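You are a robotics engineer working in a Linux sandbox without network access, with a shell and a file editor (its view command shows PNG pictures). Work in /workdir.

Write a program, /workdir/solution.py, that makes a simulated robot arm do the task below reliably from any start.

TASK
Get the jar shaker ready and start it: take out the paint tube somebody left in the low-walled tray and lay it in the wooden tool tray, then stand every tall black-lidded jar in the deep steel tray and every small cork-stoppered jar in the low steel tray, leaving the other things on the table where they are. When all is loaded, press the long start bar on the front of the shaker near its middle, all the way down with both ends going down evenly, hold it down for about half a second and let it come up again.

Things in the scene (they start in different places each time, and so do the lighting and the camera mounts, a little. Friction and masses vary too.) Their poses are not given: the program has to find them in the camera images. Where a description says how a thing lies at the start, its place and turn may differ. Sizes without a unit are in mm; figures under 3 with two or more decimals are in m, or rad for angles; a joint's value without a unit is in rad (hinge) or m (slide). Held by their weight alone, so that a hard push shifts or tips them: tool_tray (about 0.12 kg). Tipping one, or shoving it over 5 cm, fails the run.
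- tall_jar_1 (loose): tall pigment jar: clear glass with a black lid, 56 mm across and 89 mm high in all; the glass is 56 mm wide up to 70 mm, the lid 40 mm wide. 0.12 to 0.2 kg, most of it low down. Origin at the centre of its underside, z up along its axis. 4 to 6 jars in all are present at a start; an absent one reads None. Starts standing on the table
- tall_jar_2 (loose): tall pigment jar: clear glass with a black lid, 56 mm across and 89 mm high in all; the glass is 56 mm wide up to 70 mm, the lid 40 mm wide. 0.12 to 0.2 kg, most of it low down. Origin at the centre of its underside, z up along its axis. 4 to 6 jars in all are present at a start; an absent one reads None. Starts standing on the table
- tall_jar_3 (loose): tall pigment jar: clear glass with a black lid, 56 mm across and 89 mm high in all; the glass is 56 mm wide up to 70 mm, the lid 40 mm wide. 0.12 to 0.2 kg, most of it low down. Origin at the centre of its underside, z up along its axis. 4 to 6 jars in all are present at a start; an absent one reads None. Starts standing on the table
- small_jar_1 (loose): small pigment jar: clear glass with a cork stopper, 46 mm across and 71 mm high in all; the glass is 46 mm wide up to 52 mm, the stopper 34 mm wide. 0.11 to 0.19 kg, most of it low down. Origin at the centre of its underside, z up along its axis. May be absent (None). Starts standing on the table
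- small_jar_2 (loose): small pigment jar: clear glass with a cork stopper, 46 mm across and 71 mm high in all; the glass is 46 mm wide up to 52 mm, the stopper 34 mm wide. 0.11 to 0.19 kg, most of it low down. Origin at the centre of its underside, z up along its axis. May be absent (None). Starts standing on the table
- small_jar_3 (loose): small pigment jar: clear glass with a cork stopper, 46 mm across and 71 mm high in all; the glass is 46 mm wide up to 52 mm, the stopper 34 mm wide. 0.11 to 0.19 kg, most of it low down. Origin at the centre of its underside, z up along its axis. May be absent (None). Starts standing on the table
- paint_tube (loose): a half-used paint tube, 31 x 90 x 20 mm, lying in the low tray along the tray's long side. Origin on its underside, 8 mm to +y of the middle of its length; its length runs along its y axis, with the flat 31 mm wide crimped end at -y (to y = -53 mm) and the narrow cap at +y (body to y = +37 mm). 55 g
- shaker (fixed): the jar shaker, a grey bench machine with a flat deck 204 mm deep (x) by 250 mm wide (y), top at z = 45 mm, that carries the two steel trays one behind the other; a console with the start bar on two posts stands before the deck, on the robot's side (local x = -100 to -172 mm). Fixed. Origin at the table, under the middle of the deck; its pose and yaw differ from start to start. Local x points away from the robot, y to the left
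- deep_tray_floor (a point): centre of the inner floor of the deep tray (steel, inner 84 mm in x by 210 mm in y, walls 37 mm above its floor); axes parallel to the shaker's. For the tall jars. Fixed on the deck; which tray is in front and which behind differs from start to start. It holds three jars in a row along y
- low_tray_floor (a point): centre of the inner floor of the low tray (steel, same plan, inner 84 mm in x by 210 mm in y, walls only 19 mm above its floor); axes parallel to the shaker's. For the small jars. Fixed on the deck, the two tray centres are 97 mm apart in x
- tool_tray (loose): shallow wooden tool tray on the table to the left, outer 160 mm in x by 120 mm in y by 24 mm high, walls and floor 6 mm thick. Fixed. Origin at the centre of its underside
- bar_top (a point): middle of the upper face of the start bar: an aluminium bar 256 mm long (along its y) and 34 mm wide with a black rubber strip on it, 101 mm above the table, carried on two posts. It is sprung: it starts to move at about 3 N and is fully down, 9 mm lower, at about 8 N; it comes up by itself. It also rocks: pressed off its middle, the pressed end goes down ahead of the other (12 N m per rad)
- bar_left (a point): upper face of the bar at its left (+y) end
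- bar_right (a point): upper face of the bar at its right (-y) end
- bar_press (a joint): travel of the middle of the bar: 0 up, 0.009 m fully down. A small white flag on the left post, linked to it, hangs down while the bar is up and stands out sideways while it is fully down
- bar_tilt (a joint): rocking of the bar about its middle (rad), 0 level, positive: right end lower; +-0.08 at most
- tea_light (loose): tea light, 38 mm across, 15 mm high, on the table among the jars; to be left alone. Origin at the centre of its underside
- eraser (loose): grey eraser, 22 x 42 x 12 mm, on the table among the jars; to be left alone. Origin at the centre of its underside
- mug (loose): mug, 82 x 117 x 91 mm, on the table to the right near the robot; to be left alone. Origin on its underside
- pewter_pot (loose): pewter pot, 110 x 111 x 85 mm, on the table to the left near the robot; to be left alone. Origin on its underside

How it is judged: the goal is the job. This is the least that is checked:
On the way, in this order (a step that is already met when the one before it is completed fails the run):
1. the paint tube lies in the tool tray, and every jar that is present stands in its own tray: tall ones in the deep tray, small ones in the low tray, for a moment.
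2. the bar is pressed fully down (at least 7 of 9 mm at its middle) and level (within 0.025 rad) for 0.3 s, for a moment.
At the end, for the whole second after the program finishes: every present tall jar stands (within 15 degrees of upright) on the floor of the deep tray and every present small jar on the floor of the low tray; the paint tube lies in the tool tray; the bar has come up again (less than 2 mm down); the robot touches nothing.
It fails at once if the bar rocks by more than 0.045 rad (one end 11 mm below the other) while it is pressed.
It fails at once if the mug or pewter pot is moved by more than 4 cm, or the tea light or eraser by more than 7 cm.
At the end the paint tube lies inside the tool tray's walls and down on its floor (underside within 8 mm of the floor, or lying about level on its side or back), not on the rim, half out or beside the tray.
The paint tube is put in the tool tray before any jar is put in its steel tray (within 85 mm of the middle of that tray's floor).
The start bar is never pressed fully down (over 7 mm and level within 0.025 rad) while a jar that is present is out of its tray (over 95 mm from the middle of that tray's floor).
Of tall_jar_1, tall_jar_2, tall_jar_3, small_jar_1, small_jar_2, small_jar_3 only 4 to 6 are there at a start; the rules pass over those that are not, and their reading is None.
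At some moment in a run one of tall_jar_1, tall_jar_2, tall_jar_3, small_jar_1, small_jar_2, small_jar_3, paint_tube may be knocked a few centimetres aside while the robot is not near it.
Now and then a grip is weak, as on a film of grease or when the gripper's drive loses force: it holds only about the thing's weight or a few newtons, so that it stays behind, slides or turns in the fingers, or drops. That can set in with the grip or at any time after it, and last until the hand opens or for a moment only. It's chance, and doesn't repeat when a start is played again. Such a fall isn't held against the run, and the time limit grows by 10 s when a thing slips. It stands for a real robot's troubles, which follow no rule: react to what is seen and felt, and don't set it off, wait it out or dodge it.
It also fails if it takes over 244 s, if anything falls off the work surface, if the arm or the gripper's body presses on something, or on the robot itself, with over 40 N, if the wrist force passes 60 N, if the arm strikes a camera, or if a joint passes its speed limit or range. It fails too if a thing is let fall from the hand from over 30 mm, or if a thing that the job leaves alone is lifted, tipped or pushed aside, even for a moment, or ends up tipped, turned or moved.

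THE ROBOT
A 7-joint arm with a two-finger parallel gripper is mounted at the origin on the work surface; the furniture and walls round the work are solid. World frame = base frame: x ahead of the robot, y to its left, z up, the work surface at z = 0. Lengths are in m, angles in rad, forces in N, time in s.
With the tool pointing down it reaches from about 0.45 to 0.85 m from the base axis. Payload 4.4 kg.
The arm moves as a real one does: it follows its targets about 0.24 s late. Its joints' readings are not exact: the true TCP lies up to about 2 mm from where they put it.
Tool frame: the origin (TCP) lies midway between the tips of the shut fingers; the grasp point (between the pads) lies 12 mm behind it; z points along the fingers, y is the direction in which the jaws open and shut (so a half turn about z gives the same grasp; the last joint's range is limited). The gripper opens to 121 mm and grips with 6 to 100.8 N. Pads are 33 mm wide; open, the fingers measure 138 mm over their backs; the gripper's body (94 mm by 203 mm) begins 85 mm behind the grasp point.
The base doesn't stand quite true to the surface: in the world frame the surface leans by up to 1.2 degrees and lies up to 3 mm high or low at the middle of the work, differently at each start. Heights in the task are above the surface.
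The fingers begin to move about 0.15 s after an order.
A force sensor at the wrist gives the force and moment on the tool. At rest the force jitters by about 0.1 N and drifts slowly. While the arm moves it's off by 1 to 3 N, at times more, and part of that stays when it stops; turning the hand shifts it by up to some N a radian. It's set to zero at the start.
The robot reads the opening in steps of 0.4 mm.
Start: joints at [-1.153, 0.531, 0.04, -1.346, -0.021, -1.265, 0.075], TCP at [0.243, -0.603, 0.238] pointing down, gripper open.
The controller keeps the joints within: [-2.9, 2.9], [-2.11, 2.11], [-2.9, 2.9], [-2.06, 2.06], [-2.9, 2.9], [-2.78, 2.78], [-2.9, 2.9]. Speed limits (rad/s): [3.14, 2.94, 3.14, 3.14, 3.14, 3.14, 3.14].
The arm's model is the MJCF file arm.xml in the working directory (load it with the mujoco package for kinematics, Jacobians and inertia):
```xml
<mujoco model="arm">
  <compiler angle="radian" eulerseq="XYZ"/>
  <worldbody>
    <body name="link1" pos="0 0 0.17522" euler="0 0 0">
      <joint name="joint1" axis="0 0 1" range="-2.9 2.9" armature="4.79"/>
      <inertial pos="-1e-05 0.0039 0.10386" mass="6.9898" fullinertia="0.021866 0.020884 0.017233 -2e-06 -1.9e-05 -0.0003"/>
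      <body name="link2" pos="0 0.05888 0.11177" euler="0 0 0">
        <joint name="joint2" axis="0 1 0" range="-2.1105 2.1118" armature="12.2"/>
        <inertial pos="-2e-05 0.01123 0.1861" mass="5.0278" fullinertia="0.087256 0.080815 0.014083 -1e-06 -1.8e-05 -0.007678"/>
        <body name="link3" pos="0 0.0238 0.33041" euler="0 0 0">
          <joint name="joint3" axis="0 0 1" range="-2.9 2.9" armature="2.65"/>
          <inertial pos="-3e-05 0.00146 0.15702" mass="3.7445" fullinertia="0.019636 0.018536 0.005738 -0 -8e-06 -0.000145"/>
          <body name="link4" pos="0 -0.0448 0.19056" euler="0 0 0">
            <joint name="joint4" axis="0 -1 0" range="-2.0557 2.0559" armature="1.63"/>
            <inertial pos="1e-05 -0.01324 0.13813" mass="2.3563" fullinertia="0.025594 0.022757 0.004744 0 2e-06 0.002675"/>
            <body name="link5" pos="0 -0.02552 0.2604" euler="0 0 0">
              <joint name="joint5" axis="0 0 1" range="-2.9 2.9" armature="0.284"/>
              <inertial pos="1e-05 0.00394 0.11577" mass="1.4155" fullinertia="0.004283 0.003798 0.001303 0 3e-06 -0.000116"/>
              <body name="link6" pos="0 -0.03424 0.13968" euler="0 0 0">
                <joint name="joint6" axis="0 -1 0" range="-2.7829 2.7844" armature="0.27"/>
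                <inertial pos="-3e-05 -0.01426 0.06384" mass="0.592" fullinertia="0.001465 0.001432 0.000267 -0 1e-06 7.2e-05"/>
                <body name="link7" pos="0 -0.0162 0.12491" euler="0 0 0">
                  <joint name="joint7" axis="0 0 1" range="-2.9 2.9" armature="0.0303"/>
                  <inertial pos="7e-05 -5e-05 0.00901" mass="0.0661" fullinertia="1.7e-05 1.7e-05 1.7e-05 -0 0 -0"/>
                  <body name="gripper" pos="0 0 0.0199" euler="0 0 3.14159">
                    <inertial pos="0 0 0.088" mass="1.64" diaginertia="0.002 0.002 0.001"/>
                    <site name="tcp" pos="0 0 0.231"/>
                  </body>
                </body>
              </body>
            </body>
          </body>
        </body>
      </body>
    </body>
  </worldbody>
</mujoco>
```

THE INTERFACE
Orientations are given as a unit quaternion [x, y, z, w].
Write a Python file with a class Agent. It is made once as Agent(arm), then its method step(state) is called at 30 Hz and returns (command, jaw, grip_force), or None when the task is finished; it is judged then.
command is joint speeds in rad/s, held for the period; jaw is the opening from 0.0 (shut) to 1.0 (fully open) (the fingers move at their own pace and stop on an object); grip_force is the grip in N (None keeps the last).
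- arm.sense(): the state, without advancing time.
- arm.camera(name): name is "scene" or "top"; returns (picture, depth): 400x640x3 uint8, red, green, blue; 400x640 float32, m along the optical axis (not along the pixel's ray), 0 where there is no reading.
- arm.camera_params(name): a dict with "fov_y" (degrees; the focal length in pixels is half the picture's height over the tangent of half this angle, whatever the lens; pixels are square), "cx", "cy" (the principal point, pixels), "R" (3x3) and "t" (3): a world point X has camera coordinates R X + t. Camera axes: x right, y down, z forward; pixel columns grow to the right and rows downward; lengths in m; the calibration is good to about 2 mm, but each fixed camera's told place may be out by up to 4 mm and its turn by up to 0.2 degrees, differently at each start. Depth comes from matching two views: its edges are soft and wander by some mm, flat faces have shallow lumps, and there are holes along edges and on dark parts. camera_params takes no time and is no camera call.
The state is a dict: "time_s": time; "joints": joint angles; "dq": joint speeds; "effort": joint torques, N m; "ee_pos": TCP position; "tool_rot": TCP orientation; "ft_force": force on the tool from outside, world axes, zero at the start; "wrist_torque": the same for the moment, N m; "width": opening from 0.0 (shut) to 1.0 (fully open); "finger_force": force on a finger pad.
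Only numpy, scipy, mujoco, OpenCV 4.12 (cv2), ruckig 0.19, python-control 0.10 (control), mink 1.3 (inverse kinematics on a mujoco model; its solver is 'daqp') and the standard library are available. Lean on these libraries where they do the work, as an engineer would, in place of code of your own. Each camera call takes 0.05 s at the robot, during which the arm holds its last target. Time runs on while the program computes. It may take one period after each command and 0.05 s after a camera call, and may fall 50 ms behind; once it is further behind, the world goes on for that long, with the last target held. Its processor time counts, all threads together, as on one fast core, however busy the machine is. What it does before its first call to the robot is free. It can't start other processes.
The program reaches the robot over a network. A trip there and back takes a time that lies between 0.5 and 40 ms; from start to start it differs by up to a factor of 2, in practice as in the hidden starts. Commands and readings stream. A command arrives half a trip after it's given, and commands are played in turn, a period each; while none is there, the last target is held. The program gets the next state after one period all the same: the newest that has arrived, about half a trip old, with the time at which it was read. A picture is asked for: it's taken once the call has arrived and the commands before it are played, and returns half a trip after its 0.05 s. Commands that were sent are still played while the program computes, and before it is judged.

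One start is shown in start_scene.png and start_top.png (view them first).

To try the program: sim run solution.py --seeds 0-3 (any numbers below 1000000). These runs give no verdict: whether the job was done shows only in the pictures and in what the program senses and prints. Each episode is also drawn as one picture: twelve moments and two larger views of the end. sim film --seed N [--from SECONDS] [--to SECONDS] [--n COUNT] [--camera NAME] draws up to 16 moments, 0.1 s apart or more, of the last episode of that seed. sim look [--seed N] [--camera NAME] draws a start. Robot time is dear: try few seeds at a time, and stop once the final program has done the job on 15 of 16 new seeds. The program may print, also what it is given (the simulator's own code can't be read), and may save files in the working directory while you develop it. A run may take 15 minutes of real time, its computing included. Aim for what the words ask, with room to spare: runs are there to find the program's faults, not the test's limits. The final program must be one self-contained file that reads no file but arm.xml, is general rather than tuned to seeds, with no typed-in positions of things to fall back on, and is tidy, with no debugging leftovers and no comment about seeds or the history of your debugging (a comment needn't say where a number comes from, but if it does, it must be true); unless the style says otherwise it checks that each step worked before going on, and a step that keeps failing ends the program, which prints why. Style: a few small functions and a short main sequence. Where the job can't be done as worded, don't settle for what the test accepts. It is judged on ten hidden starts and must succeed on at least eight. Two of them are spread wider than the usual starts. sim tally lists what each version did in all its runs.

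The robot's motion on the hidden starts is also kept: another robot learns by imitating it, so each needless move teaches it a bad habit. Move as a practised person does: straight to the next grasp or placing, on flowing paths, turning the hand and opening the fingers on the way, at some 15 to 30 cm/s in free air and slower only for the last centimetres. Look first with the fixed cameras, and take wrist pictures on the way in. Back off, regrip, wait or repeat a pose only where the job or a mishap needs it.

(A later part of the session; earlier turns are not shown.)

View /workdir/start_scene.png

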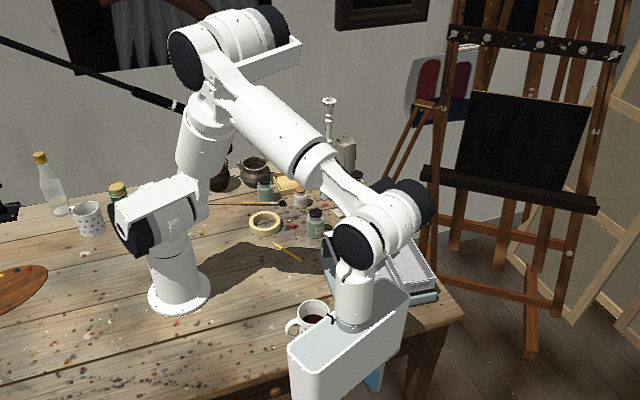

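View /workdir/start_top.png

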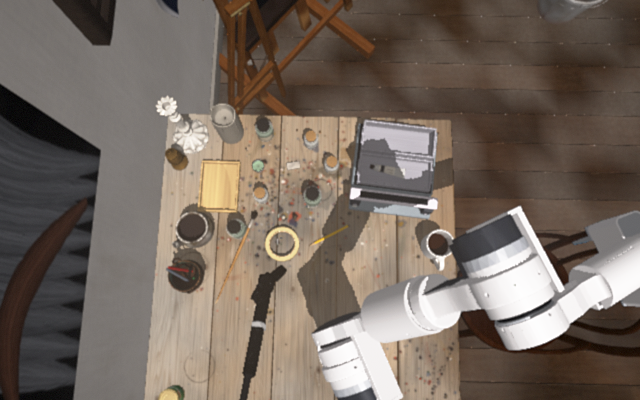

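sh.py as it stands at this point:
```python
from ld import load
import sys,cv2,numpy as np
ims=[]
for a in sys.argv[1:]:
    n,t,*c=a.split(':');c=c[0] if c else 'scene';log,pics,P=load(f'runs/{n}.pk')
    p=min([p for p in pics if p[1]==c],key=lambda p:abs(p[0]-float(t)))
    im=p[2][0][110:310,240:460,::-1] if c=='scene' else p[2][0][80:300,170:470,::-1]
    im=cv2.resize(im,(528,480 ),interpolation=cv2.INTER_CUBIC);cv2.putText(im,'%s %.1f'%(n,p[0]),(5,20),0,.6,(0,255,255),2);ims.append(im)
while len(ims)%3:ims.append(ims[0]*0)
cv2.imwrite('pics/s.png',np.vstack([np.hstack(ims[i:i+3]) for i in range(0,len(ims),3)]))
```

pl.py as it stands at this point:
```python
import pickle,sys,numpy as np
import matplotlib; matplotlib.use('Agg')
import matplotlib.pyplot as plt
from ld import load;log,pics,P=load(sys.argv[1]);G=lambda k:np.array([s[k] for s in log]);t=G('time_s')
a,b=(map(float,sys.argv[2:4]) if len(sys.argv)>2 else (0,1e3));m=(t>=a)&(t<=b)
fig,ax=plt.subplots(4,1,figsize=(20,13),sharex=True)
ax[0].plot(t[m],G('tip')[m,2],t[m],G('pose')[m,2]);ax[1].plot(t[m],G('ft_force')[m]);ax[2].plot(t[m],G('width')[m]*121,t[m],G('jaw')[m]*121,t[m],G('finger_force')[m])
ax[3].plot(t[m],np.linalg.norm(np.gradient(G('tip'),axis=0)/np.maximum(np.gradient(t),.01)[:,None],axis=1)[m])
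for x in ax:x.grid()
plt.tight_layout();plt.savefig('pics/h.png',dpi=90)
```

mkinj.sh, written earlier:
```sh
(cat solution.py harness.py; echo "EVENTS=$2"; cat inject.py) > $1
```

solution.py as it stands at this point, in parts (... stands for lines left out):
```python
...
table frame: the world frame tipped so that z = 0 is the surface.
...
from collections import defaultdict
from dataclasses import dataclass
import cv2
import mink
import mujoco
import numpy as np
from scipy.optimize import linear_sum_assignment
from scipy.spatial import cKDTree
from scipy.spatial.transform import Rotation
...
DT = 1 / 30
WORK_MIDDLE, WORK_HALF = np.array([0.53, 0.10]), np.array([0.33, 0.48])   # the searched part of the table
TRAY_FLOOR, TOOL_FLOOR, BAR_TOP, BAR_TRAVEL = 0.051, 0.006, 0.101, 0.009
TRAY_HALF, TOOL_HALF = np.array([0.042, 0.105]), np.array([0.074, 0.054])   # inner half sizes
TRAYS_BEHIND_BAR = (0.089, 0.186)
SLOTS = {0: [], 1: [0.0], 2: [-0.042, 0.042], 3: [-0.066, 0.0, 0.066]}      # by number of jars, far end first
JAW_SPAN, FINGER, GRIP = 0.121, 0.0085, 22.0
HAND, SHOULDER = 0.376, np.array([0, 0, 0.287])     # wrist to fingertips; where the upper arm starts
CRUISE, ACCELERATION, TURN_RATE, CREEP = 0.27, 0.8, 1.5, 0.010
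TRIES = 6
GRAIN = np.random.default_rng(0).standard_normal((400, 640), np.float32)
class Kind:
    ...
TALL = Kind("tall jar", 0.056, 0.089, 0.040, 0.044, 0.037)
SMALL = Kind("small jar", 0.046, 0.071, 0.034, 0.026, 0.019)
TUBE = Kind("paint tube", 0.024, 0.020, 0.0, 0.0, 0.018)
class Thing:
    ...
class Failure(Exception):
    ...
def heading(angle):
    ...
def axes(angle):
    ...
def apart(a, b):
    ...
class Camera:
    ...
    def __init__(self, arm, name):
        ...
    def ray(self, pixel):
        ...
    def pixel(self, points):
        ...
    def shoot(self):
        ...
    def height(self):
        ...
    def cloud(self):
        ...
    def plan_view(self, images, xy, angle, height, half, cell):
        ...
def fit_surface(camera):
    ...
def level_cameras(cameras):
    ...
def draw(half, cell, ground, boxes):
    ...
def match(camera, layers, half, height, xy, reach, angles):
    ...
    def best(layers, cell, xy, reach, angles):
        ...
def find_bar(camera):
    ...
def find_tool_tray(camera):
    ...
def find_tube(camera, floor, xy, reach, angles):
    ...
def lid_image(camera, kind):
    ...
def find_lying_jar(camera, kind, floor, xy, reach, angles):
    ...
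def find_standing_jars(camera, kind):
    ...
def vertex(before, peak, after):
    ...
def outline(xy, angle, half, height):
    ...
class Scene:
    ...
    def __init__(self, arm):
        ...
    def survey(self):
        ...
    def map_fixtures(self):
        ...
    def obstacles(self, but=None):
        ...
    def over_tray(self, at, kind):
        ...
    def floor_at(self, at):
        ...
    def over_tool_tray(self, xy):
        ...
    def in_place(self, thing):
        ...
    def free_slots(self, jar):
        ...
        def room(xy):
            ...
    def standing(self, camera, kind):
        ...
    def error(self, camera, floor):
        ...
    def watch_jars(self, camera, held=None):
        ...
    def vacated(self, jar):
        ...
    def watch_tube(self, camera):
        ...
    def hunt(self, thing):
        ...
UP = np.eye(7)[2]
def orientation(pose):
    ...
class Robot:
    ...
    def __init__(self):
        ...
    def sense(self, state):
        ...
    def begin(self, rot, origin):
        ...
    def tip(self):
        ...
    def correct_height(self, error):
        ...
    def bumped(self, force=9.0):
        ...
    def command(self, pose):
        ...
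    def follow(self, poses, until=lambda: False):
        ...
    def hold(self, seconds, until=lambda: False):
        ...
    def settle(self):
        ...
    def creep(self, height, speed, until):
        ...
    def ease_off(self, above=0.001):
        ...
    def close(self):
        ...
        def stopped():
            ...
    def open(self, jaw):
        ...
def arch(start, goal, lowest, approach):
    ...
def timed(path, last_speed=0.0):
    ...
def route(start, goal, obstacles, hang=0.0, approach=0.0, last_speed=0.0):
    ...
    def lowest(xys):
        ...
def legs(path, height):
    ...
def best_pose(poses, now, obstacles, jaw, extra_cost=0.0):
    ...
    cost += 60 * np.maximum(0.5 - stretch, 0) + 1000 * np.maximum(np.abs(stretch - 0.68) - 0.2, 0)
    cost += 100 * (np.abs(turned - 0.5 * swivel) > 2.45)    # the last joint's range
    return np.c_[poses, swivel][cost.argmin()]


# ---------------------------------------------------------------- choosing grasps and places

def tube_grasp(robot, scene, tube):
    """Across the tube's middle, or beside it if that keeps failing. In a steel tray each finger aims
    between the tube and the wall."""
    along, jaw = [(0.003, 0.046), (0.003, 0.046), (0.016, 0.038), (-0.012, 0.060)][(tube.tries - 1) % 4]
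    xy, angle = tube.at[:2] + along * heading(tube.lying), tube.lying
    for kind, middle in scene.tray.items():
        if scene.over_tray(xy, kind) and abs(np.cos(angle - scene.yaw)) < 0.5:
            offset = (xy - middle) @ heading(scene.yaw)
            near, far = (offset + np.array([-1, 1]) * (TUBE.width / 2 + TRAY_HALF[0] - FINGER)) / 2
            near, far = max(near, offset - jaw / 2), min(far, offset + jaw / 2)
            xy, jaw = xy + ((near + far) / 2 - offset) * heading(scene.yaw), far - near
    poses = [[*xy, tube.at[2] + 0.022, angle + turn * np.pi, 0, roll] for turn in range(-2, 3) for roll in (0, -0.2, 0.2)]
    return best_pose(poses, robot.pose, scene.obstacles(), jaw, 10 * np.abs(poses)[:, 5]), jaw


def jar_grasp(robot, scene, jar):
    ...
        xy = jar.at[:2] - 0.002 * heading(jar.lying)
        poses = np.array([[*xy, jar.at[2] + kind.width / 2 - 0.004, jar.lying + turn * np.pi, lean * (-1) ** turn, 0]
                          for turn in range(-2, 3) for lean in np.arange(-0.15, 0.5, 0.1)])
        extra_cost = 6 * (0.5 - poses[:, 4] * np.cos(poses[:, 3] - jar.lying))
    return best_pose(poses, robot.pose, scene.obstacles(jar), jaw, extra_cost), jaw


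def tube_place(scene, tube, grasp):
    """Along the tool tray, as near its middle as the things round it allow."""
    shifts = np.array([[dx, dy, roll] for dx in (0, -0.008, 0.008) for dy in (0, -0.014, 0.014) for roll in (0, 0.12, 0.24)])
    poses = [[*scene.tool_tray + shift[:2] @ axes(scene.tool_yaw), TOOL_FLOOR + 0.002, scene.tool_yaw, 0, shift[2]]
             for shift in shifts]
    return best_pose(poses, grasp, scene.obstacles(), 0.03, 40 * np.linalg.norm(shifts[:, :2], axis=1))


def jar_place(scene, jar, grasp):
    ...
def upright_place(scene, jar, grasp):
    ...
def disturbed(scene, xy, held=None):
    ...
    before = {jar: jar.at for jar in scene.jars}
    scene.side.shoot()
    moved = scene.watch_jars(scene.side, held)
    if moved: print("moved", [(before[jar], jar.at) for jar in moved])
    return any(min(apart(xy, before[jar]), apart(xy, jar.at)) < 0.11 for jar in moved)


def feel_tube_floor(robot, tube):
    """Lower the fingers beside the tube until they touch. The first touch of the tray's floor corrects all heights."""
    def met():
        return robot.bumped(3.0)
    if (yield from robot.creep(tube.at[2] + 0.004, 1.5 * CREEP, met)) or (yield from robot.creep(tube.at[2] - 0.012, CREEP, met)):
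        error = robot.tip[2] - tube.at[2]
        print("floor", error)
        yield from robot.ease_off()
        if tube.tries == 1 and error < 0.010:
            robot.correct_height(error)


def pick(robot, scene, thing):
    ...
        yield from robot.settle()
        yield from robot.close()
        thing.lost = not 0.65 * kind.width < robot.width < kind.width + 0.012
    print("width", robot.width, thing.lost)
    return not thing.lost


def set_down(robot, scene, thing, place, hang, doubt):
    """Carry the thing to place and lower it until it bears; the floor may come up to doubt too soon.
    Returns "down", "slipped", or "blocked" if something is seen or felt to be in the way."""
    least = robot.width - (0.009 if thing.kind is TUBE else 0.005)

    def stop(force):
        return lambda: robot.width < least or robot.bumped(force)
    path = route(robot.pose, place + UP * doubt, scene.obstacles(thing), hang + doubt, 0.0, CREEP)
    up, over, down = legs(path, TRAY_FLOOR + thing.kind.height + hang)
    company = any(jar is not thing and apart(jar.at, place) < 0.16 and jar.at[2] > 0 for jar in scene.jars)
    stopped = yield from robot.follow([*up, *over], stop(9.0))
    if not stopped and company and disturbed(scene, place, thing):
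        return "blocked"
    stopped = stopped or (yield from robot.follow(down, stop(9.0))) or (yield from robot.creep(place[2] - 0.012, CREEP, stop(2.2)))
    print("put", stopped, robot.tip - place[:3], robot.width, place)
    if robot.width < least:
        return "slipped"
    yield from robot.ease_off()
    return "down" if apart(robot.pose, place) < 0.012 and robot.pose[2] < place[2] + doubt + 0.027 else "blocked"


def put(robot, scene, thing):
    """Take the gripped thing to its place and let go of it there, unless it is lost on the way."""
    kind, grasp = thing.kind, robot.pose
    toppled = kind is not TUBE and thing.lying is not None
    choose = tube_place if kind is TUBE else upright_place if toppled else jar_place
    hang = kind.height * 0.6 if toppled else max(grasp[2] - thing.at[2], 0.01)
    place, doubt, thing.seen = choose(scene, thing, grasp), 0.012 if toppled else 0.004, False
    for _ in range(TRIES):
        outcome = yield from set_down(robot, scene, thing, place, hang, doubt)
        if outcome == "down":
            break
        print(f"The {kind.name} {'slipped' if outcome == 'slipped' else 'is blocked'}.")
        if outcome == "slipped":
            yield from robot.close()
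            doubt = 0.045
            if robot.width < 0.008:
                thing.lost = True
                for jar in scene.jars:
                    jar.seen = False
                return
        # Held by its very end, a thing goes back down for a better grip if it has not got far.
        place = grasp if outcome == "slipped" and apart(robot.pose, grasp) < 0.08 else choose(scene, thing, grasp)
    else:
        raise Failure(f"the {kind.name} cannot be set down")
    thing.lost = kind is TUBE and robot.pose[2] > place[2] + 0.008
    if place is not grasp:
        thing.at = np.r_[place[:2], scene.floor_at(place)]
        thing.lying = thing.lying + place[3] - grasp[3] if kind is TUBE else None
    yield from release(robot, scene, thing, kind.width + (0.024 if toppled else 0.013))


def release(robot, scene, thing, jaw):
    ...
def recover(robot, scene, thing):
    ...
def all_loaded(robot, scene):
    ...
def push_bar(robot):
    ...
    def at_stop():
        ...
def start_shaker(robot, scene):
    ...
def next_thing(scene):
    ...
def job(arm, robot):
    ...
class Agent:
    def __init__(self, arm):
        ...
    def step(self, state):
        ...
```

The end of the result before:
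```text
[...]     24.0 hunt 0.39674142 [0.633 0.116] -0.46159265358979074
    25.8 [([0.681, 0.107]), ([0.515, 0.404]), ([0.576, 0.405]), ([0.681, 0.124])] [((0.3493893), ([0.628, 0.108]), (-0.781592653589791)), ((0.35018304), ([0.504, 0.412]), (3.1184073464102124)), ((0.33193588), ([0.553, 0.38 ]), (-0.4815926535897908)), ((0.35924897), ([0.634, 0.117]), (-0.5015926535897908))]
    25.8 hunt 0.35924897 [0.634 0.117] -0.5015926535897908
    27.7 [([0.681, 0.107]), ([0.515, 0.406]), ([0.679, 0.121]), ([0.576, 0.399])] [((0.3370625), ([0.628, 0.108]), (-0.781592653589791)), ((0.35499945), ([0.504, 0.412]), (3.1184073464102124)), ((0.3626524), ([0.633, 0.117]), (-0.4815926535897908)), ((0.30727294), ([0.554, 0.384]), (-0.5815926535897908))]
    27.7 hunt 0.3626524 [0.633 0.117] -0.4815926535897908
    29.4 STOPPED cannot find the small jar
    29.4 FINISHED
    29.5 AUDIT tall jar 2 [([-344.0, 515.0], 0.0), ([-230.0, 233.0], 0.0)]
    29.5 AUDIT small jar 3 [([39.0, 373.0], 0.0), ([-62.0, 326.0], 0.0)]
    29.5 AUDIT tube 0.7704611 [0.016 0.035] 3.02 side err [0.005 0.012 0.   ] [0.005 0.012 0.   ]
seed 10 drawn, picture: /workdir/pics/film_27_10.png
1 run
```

```bash
cd /workdir; python sh.py 4384e3:0:top 4384e3:15.3:top 4384e3:24:top ca096f:57.5:top ca096f:52.9 ca096f:74.2:top ca096f:69.9 4384e3:10.3 4384e3:19.1; python pl.py runs/ca096f.pk 61 80
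```

View /workdir/pics/s.png

View /workdir/pics/h.png

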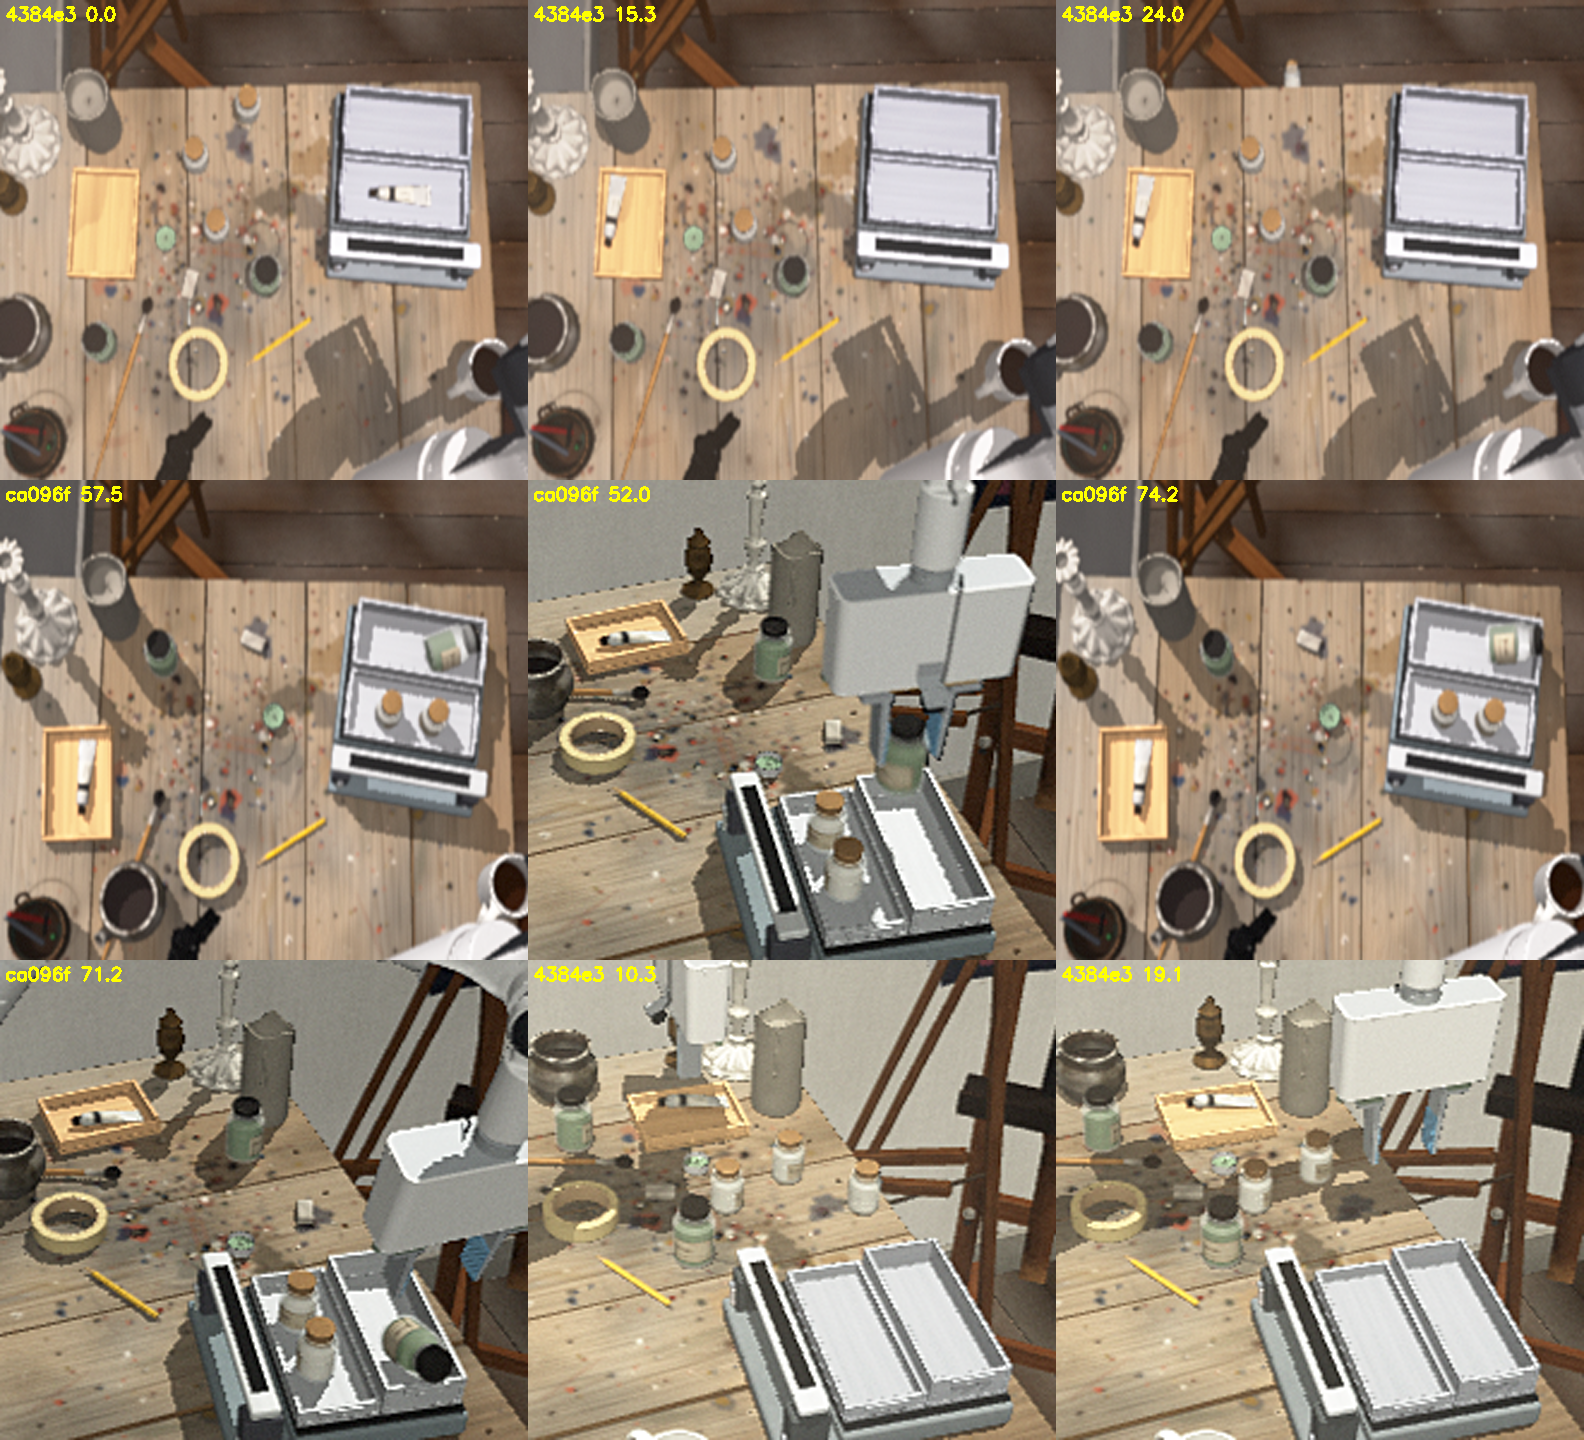

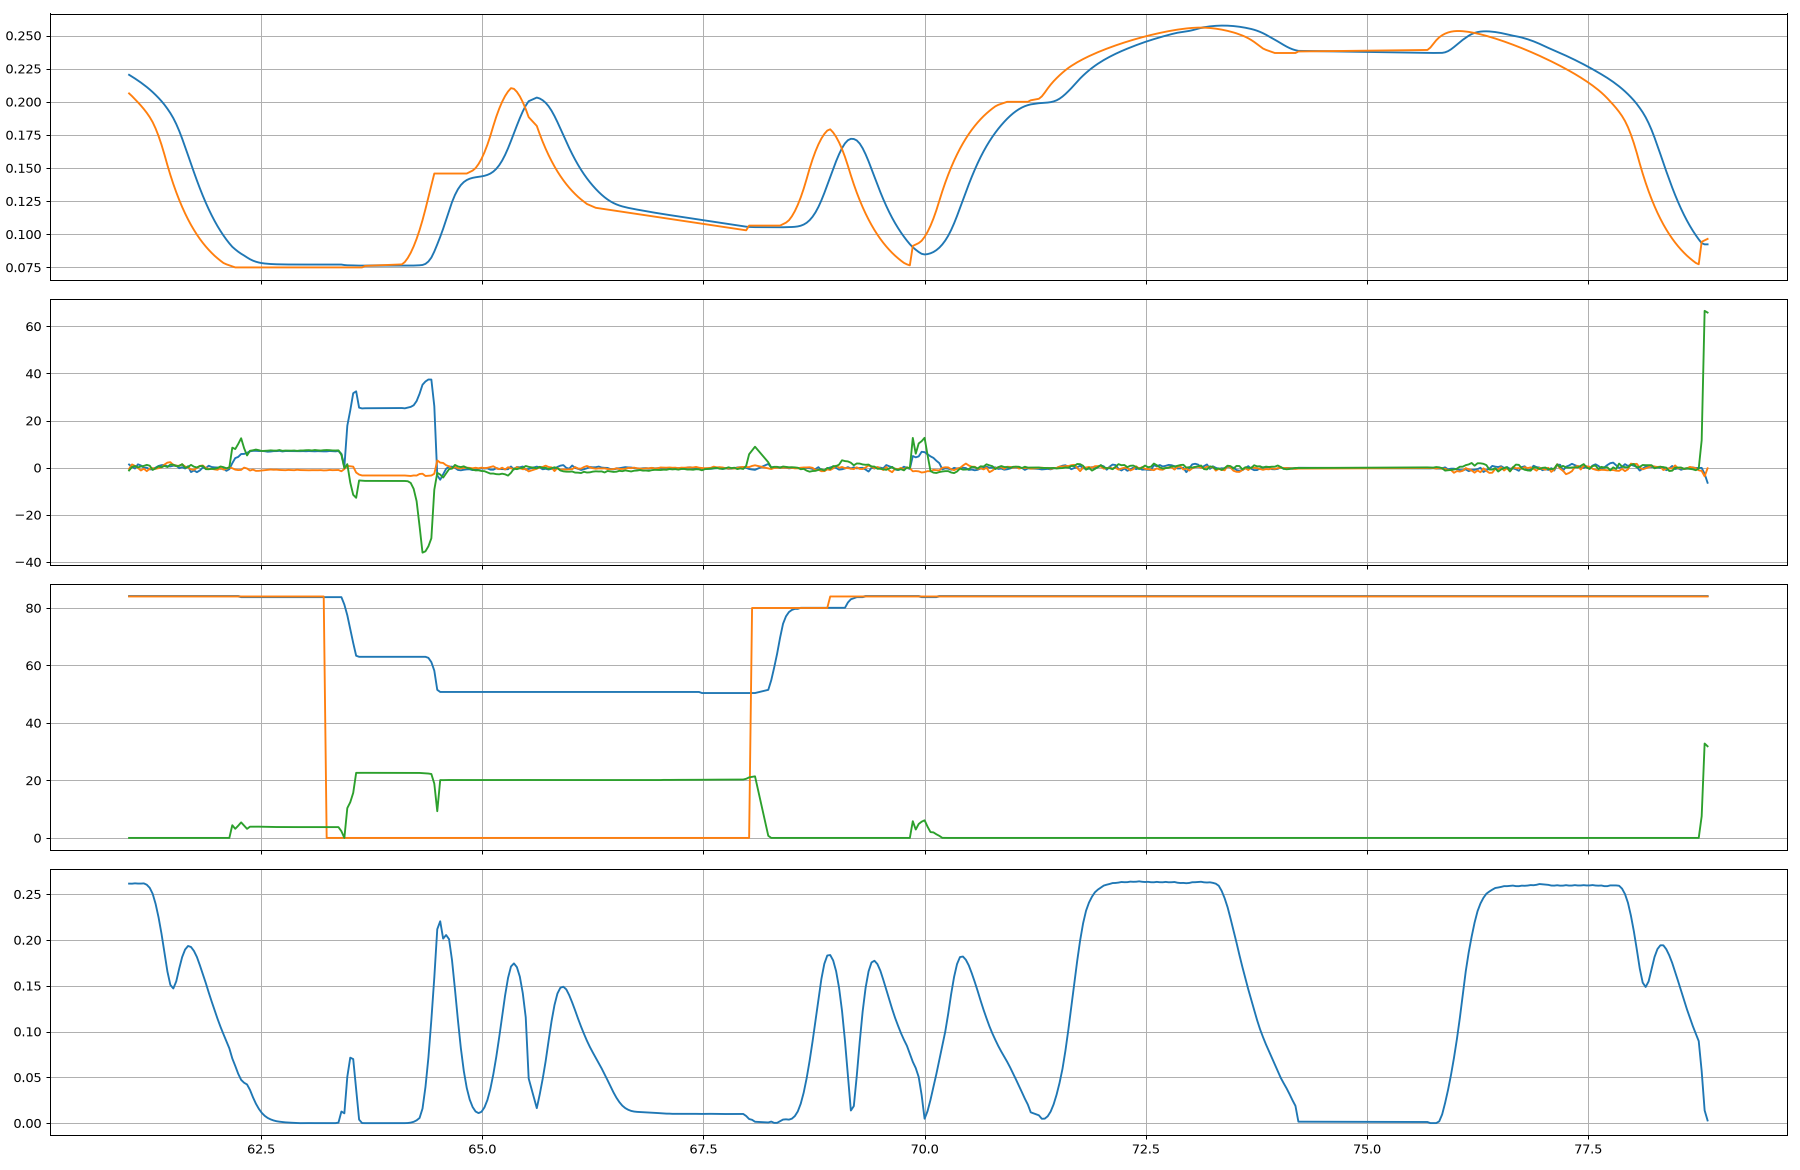

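```bash
cd /workdir; python - <<'E'
s=open('solution.py').read()
def rep(a,b):
    global s
    assert s.count(a)==1,a
    s=s.replace(a,b)
def cut(a,b,new):
    global s
    i=s.index(a);j=s.index(b,i);s=s[:i]+new+s[j:]
cut("def tube_grasp","def tube_place",'''def straddle(scene, thing, along, jaw):
    """Where to put the hand across a lying thing, and how far to open it. In a steel tray each
    finger aims between the thing and the wall."""
    xy, across, inside = thing.at[:2] + along * heading(thing.lying), heading(scene.yaw), TRAY_HALF[0] - FINGER
    for kind, middle in scene.tray.items():
        if scene.over_tray(xy, kind) and abs(np.cos(thing.lying - scene.yaw)) < 0.5:
            offset = (xy - middle) @ across
            pads = (offset + np.array([-1, 1]) * (thing.kind.width / 2 + inside)) / 2
            pads = np.clip(np.clip(pads, offset - jaw / 2, offset + jaw / 2), 0.002 - inside, inside - 0.002)
            return xy + (pads.mean() - offset) * across, pads[1] - pads[0]
    return xy, jaw


def tube_grasp(scene, tube, now):
    """Across the tube's middle, or beside it if that keeps failing."""
    xy, jaw = straddle(scene, tube, *[(0.003, 0.046), (0.003, 0.046), (0.016, 0.038), (-0.012, 0.060)][(tube.tries - 1) % 4])
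    poses = [[*xy, tube.at[2], tube.lying + turn * np.pi, 0, roll] for turn in range(-2, 3) for roll in (0, -0.2, 0.2)]
    return best_pose(poses + UP[:6] * 0.02, now, scene.obstacles(), jaw, 10 * np.abs(poses)[:, 5]) - UP * 0.02, jaw


def jar_grasp(scene, jar, now):
    """Round the glass from above. The hand leans only about the jaws' axis, so the jar stays upright."""
    height, jaw = jar.at[2] + (TALL if scene.over_tray(jar.at, TALL) else jar.kind).grip, jar.kind.width + 0.028
    poses = np.array([[*jar.at[:2], height, yaw, pitch, 0]
                      for yaw in np.arange(-2.4, 3, 0.15) for pitch in (0, 0.1, -0.1, 0.2, -0.2)])
    turn_to_tray = np.abs(np.abs(poses[:, 3] - scene.yaw) - np.pi / 2)
    return best_pose(poses, now, scene.obstacles(jar), jaw, 0.1 * turn_to_tray), jaw


def toppled_grasp(scene, jar, now):
    """Across the glass, leaning over the lid end: that leaves less lean to stand the jar up with."""
    xy, jaw = straddle(scene, jar, -0.004, jar.kind.width + 0.028)
    if jar.tries % 2 and jar.tries > 2:     # no way in between the walls, it seems: grip from above them
        xy, jaw = jar.at[:2], jar.kind.width + 0.028
    leans = np.arange(-0.15, 0.5, 0.1)
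    poses = [[*xy, jar.at[2] + jar.kind.width / 2 - 0.004, jar.lying + turn * np.pi, lean * (-1) ** turn, 0]
             for turn in range(-2, 3) for lean in leans]
    return best_pose(poses, now, scene.obstacles(jar), jaw, -6 * np.tile(leans, 5)), jaw


''')
cut("def feel_tube_floor","def set_down",'''def feel_down(robot, thing, grasp):
    """Lower the fingers beside a lying thing, stopping at any touch. Beside the tube they go on to
    the floor, and the first such touch corrects all heights."""
    def met():
        return robot.bumped(3.0 if thing.kind is TUBE else 8.0)
    touched = yield from robot.creep(grasp[2] + 0.004, 1.5 * CREEP, met)
    if touched or (yield from robot.creep(grasp[2] - 0.012 * (thing.kind is TUBE), CREEP, met)):
        error = robot.tip[2] - grasp[2]
        print("floor", error)
        yield from robot.ease_off()
        if thing.kind is TUBE and thing.tries == 1 and error < 0.010:
            robot.correct_height(error)


def pick(robot, scene, thing):
    """Go to a thing and grip it; True if it is in the hand."""
    kind, lying = thing.kind, thing.lying is not None
    grasp, jaw = (tube_grasp if kind is TUBE else toppled_grasp if lying else jar_grasp)(scene, thing, robot.pose)
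    print("pick", kind.name, thing.at, thing.lying, grasp, jaw)
    slow = 0.0 if not lying else 0.022 if kind is TUBE else 0.032
    look = thing.at[2] + kind.height + 0.035
    up, over, down = legs(route(robot.pose, grasp + UP * slow, scene.obstacles(), 0.0, look + 0.005, 1.5 * CREEP * lying), look)
    yield from robot.follow(up)
    robot.jaw = jaw
    yield from robot.follow(over)
    if not lying:
        thing.seen = False
        changed = disturbed(scene, thing.at)
        thing.lost = not thing.seen and scene.vacated(thing)
        if changed or thing.lost:
            return False
    if (yield from robot.follow(down, robot.bumped)):
        yield from robot.ease_off()
        thing.lost = True
        return False
    if lying:
        yield from feel_down(robot, thing, grasp)
    yield from robot.settle()
    yield from robot.close()
    thing.lost = not 0.65 * kind.width < robot.width < kind.width + 0.012
    print("width", robot.width, thing.lost)
    return not thing.lost


''')
rep("""        place = grasp if outcome == "slipped" and apart(robot.pose, grasp) < 0.08 else choose(scene, thing, grasp)
""","""        back = outcome == "slipped" and not toppled and apart(robot.pose, grasp) < 0.08
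        place = grasp if back else choose(scene, thing, grasp)
""")
rep("thing.lost = kind is TUBE and robot.pose[2] > place[2] + 0.008","thing.lost = place is grasp or kind is TUBE and robot.pose[2] > place[2] + 0.008")
rep("TRIES = 6","TRIES = 7")
open('solution.py','w').write(s)
E
sh mkinj.sh i1.py "{3:('dist',.05,6)}"
sh mkinj.sh i2.py "{1:('tick',30,2),2:('tick',30,3),3:('tick',30,1),4:('tick',12,2)}"
(sim run i1.py --seeds 11 > o1.txt; sim run i2.py --seeds 12 > o2.txt); cat o1.txt o2.txt| sed 's/array//g;s/np.float..//g'| grep -v "moved \[\]\|tube top"
```

```text
seed 11: ran (39.03 s, 3.67 s of it while the program computed)
  peaks (forces smoothed over 0.04 s; joint_speed as a share of its limit): {'wrist_N': 22.29, 'joint_speed': 0.37}
  printed:
    LOG runs/ca096f.pk
    0.0 pick paint tube [ 0.505 -0.134  0.051] 1.5007963267948958 [ 0.504 -0.131  0.051 -1.641  0.     0.     0.   ] 0.04384354492984879
    5.7 floor -0.0031551634232945477
    6.2 width 0.024461740422721267 False
    10.8 put True [-0.     0.    -0.001] 0.024461740422721267 [0.407 0.436 0.008 0.05  0.    0.    1.047]
    11.1 pick small jar [0.426 0.088 0.   ] None [0.426 0.088 0.026 0.15  0.2   0.    0.   ] 0.074
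    14.8 width 0.04484652410832232 False
    15.3 put True [-0.068  0.273 -0.02 ] 0.035951345772787316 [ 0.494 -0.185  0.077  1.441  0.2    0.     0.   ]
    15.3 The small jar slipped.
    16.3 pick small jar [0.417 0.087 0.   ] None [0.417 0.087 0.026 0.3   0.2   0.    0.023] 0.074
    18.3 width 0.04521715653896962 False
    21.7 put True [ 0.    -0.    -0.001] 0.04521715653896962 [ 0.494 -0.185  0.077  1.441  0.2    0.     0.   ]
    21.8 moved [([0.537, 0.193, 0.   ])]
    22.0 pick small jar [0.537 0.193 0.   ] None [0.537 0.193 0.026 1.5   0.    0.    0.326] 0.074
    25.8 width 0.04447589167767503 False
    27.2 INJECT ('dist', 0.05, 6) [0.519 0.02  0.139]
    27.7 put True [0.002 0.017 0.073] 0.03817514035667107 [ 0.505 -0.101  0.077  1.441  0.     0.     0.   ]
    27.7 The small jar slipped.
    32.8 [([0.537, 0.193]), ([ 0.482, -0.11 ]), ([0.382, 0.427]), ([0.385, 0.052])] [((0.33559427), ([0.549, 0.151]), (-1.911592653589792)), ((0.4945964), ([ 0.484, -0.125]), (-1.5915926535897917)), ((0.4175335), ([0.377, 0.422]), (-3.101592653589793)), ((0.34815314), ([0.399, 0.086]), (2.228407346410212))]
    32.8 hunt 0.4945964 [ 0.484 -0.125] -1.5915926535897917
    34.6 [([0.537, 0.193]), ([ 0.483, -0.111]), ([0.385, 0.428]), ([0.399, 0.071])] [((0.25303912), ([0.52 , 0.146]), (-1.1115926535897913)), ((0.4983499), ([ 0.484, -0.125]), (-1.6115926535897918)), ((0.37740108), ([0.377, 0.423]), (-3.001592653589793)), ((0.37142503), ([0.398, 0.086]), (2.208407346410211))]
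    34.6 hunt 0.4983499 [ 0.484 -0.125] -1.6115926535897918
    36.3 [([0.537, 0.193]), ([ 0.482, -0.11 ]), ([0.384, 0.426]), ([0.384, 0.052])] [((0.25886774), ([0.551, 0.151]), (-1.981592653589792)), ((0.50290895), ([ 0.484, -0.125]), (-1.6015926535897917)), ((0.39994022), ([0.377, 0.422]), (-3.101592653589793)), ((0.3870736), ([0.353, 0.061]), (-2.6815926535897927))]
    36.3 hunt 0.50290895 [ 0.484 -0.125] -1.6015926535897917
    37.6 STOPPED cannot find the small jar
    37.6 FINISHED
    37.7 AUDIT tall jar 2 [([-176.0, 399.0], 0.0), ([-69.0, 440.0], 0.0)]
    37.7 AUDIT small jar 2 [([-4.0, -42.0], 0.051)]
    37.7 AUDIT tube 0.6907618 [ 0.003 -0.003] -3.14 side err [0.001 0.001 0.   ] [-0.004  0.002  0.   ]
seed 11 drawn, picture: /workdir/pics/film_28_11.png
1 run
seed 12: ran (110.29 s, 10.88 s of it while the program computed)
  peaks (forces smoothed over 0.04 s; joint_speed as a share of its limit): {'wrist_N': 48.15, 'joint_speed': 0.43}
  printed:
    LOG runs/bd3a90.pk
    0.0 pick paint tube [ 0.51  -0.135  0.051] 1.5407963267948959 [ 0.51  -0.132  0.051 -1.601  0.     0.     0.   ] 0.044372627203056084
    5.2 floor 0.0012359980782734314
    5.7 width 0.024461740422721267 False
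    10.2 put True [ 0.     0.    -0.001] 0.023720475561426684 [ 0.386  0.43   0.008 -0.04   0.     0.     0.844]
    10.3 moved [([0.631, 0.227, 0.   ])]
    10.5 pick tall jar [0.496 0.116 0.   ] None [ 0.496  0.116  0.044 -0.     0.     0.     0.058] 0.084
    14.1 width 0.05485359973579921 False
    15.1 INJECT ('tick', 30, 2) [0.515 0.069 0.142]
    15.4 put True [-0.064  0.172  0.07 ] 0.04744095112285337 [ 0.602 -0.163  0.095  1.481  0.     0.     0.   ]
    15.4 The tall jar slipped.
    20.4 [([0.496, 0.116]), ([0.622, 0.151]), ([0.681, 0.168]), ([0.377, 0.428])] [((0.2881024), ([0.451, 0.112]), (2.5084073464102117)), ((0.7939541), ([0.655, 0.158]), (-2.781592653589793)), ((0.7860792), ([0.656, 0.158]), (-2.781592653589793)), ((0.4369283), ([0.416, 0.417]), (-3.101592653589793))]
    20.4 hunt 0.7939541 [0.655 0.158] -2.781592653589793
    20.4 pick tall jar [0.655 0.158 0.   ] -2.781592653589793 [ 0.659  0.16   0.024  0.36  -0.45   0.     0.083] 0.084
    32.1 [([0.655, 0.158]), ([0.625, 0.151]), ([0.678, 0.178]), ([0.38 , 0.427])] [((0.7858913), ([0.655, 0.157]), (-2.791592653589793)), ((0.78849393), ([0.655, 0.157]), (-2.791592653589793)), ((0.7912639), ([0.655, 0.158]), (-2.781592653589793)), ((0.42754683), ([0.415, 0.411]), (3.0084073464102117))]
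    32.1 hunt 0.7912639 [0.655 0.158] -2.781592653589793
    32.1 pick tall jar [0.655 0.158 0.   ] -2.781592653589793 [ 0.655  0.158  0.024  0.36  -0.45   0.     0.076] 0.084
    43.8 [([0.655, 0.158]), ([0.626, 0.148]), ([0.684, 0.169]), ([0.38 , 0.427])] [((0.78889114), ([0.655, 0.158]), (-2.781592653589793)), ((0.79389095), ([0.655, 0.157]), (-2.801592653589793)), ((0.789411), ([0.655, 0.158]), (-2.781592653589793)), ((0.4232514), ([0.415, 0.409]), (2.978407346410212))]
    43.8 hunt 0.79389095 [0.655 0.157] -2.801592653589793
    43.8 pick tall jar [0.655 0.157 0.   ] -2.801592653589793 [ 0.659  0.158  0.024  0.34  -0.45   0.     0.089] 0.084
    52.8 width 0.05596549702774108 False
    54.3 INJECT ('tick', 30, 3) [0.659 0.157 0.166]
    54.7 put True [0.18  0.072 0.147] 0.046699686261558786 [0.46  0.08  0.048 0.45  1.121 0.    1.431]
    54.7 The tall jar slipped.
    59.4 [([0.655, 0.157]), ([0.552, 0.121]), ([0.612, 0.125]), ([0.38 , 0.427])] [((0.34196433), ([0.608, 0.133]), (-0.08159265358979045)), ((0.855684), ([0.58 , 0.124]), (-2.891592653589793)), ((0.8532254), ([0.58 , 0.125]), (-2.881592653589793)), ((0.4201902), ([0.414, 0.411]), (3.0084073464102126))]
    59.4 hunt 0.855684 [0.58  0.124] -2.891592653589793
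    59.4 pick tall jar [0.58  0.124 0.   ] -2.891592653589793 [ 0.58   0.124  0.024  0.25  -0.25   0.     0.005] 0.084
    67.9 width 0.05485359973579921 False
    69.4 INJECT ('tick', 30, 1) [0.574 0.128 0.148]
    69.7 put True [ 0.095 -0.059  0.12 ] 0.04707031869220607 [ 0.46   0.2    0.048 -0.75   1.15   0.     0.455]
    69.7 The tall jar slipped.
    74.3 [([0.58 , 0.124]), ([0.481, 0.14 ]), ([0.38 , 0.426]), ([0.536, 0.114])] [((0.28666195), ([0.62 , 0.152]), (-1.6815926535897918)), ((0.8202572), ([0.496, 0.15 ]), (3.1184073464102124)), ((0.45335278), ([0.415, 0.411]), (3.0084073464102126)), ((0.7832585), ([0.496, 0.15 ]), (-3.171592653589793))]
    74.3 hunt 0.8202572 [0.496 0.15 ] 3.1184073464102124
    74.3 pick tall jar [0.496 0.15  0.   ] 3.1184073464102124 [ 0.5    0.15   0.024 -0.023 -0.05   0.     0.069] 0.084
    82.8 width 0.05559486459709379 False
    83.7 INJECT ('tick', 12, 2) [0.498 0.15  0.033]
    84.0 put True [0.    0.03  0.054] 0.04818221598414795 [ 0.5    0.12   0.048 -0.15   1.15   0.     0.814]
    84.0 The tall jar slipped.
    89.1 [([0.496, 0.15 ]), ([0.471, 0.14 ]), ([0.529, 0.12 ]), ([0.38 , 0.427])] [((0.69829065), ([0.483, 0.154]), (-3.001592653589793)), ((0.6975227), ([0.483, 0.151]), (-3.081592653589793)), ((0.6457752), ([0.483, 0.154]), (-3.001592653589793)), ((0.4257798), ([0.415, 0.411]), (3.0184073464102124))]
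    89.1 hunt 0.69829065 [0.483 0.154] -3.001592653589793
    89.1 pick tall jar [0.483 0.154 0.   ] -3.001592653589793 [ 0.483  0.154  0.024  0.14  -0.05   0.    -0.099] 0.084
    97.6 width 0.05707739431968296 False
    103.1 put True [-0.    -0.     0.006] 0.05707739431968296 [ 0.5    0.12   0.048 -0.15   1.15   0.     0.814]
    103.4 STOPPED the tall jar is not in place after 7 tries
    103.4 FINISHED
    108.9 AUDIT tall jar 2 [([-218.0, 239.0], 0.0), ([-111.0, 228.0], 0.0)]
    108.9 AUDIT small jar 2 [([94.0, 351.0], 0.0), ([-34.0, 382.0], 0.0)]
    108.9 AUDIT tube 0.78409576 [ 0.011 -0.002] 3.13 side err [ 0.001 -0.005  0.   ] [ 0.001 -0.005  0.   ]
seed 12 drawn, picture: /workdir/pics/film_29_12.png
1 run
```

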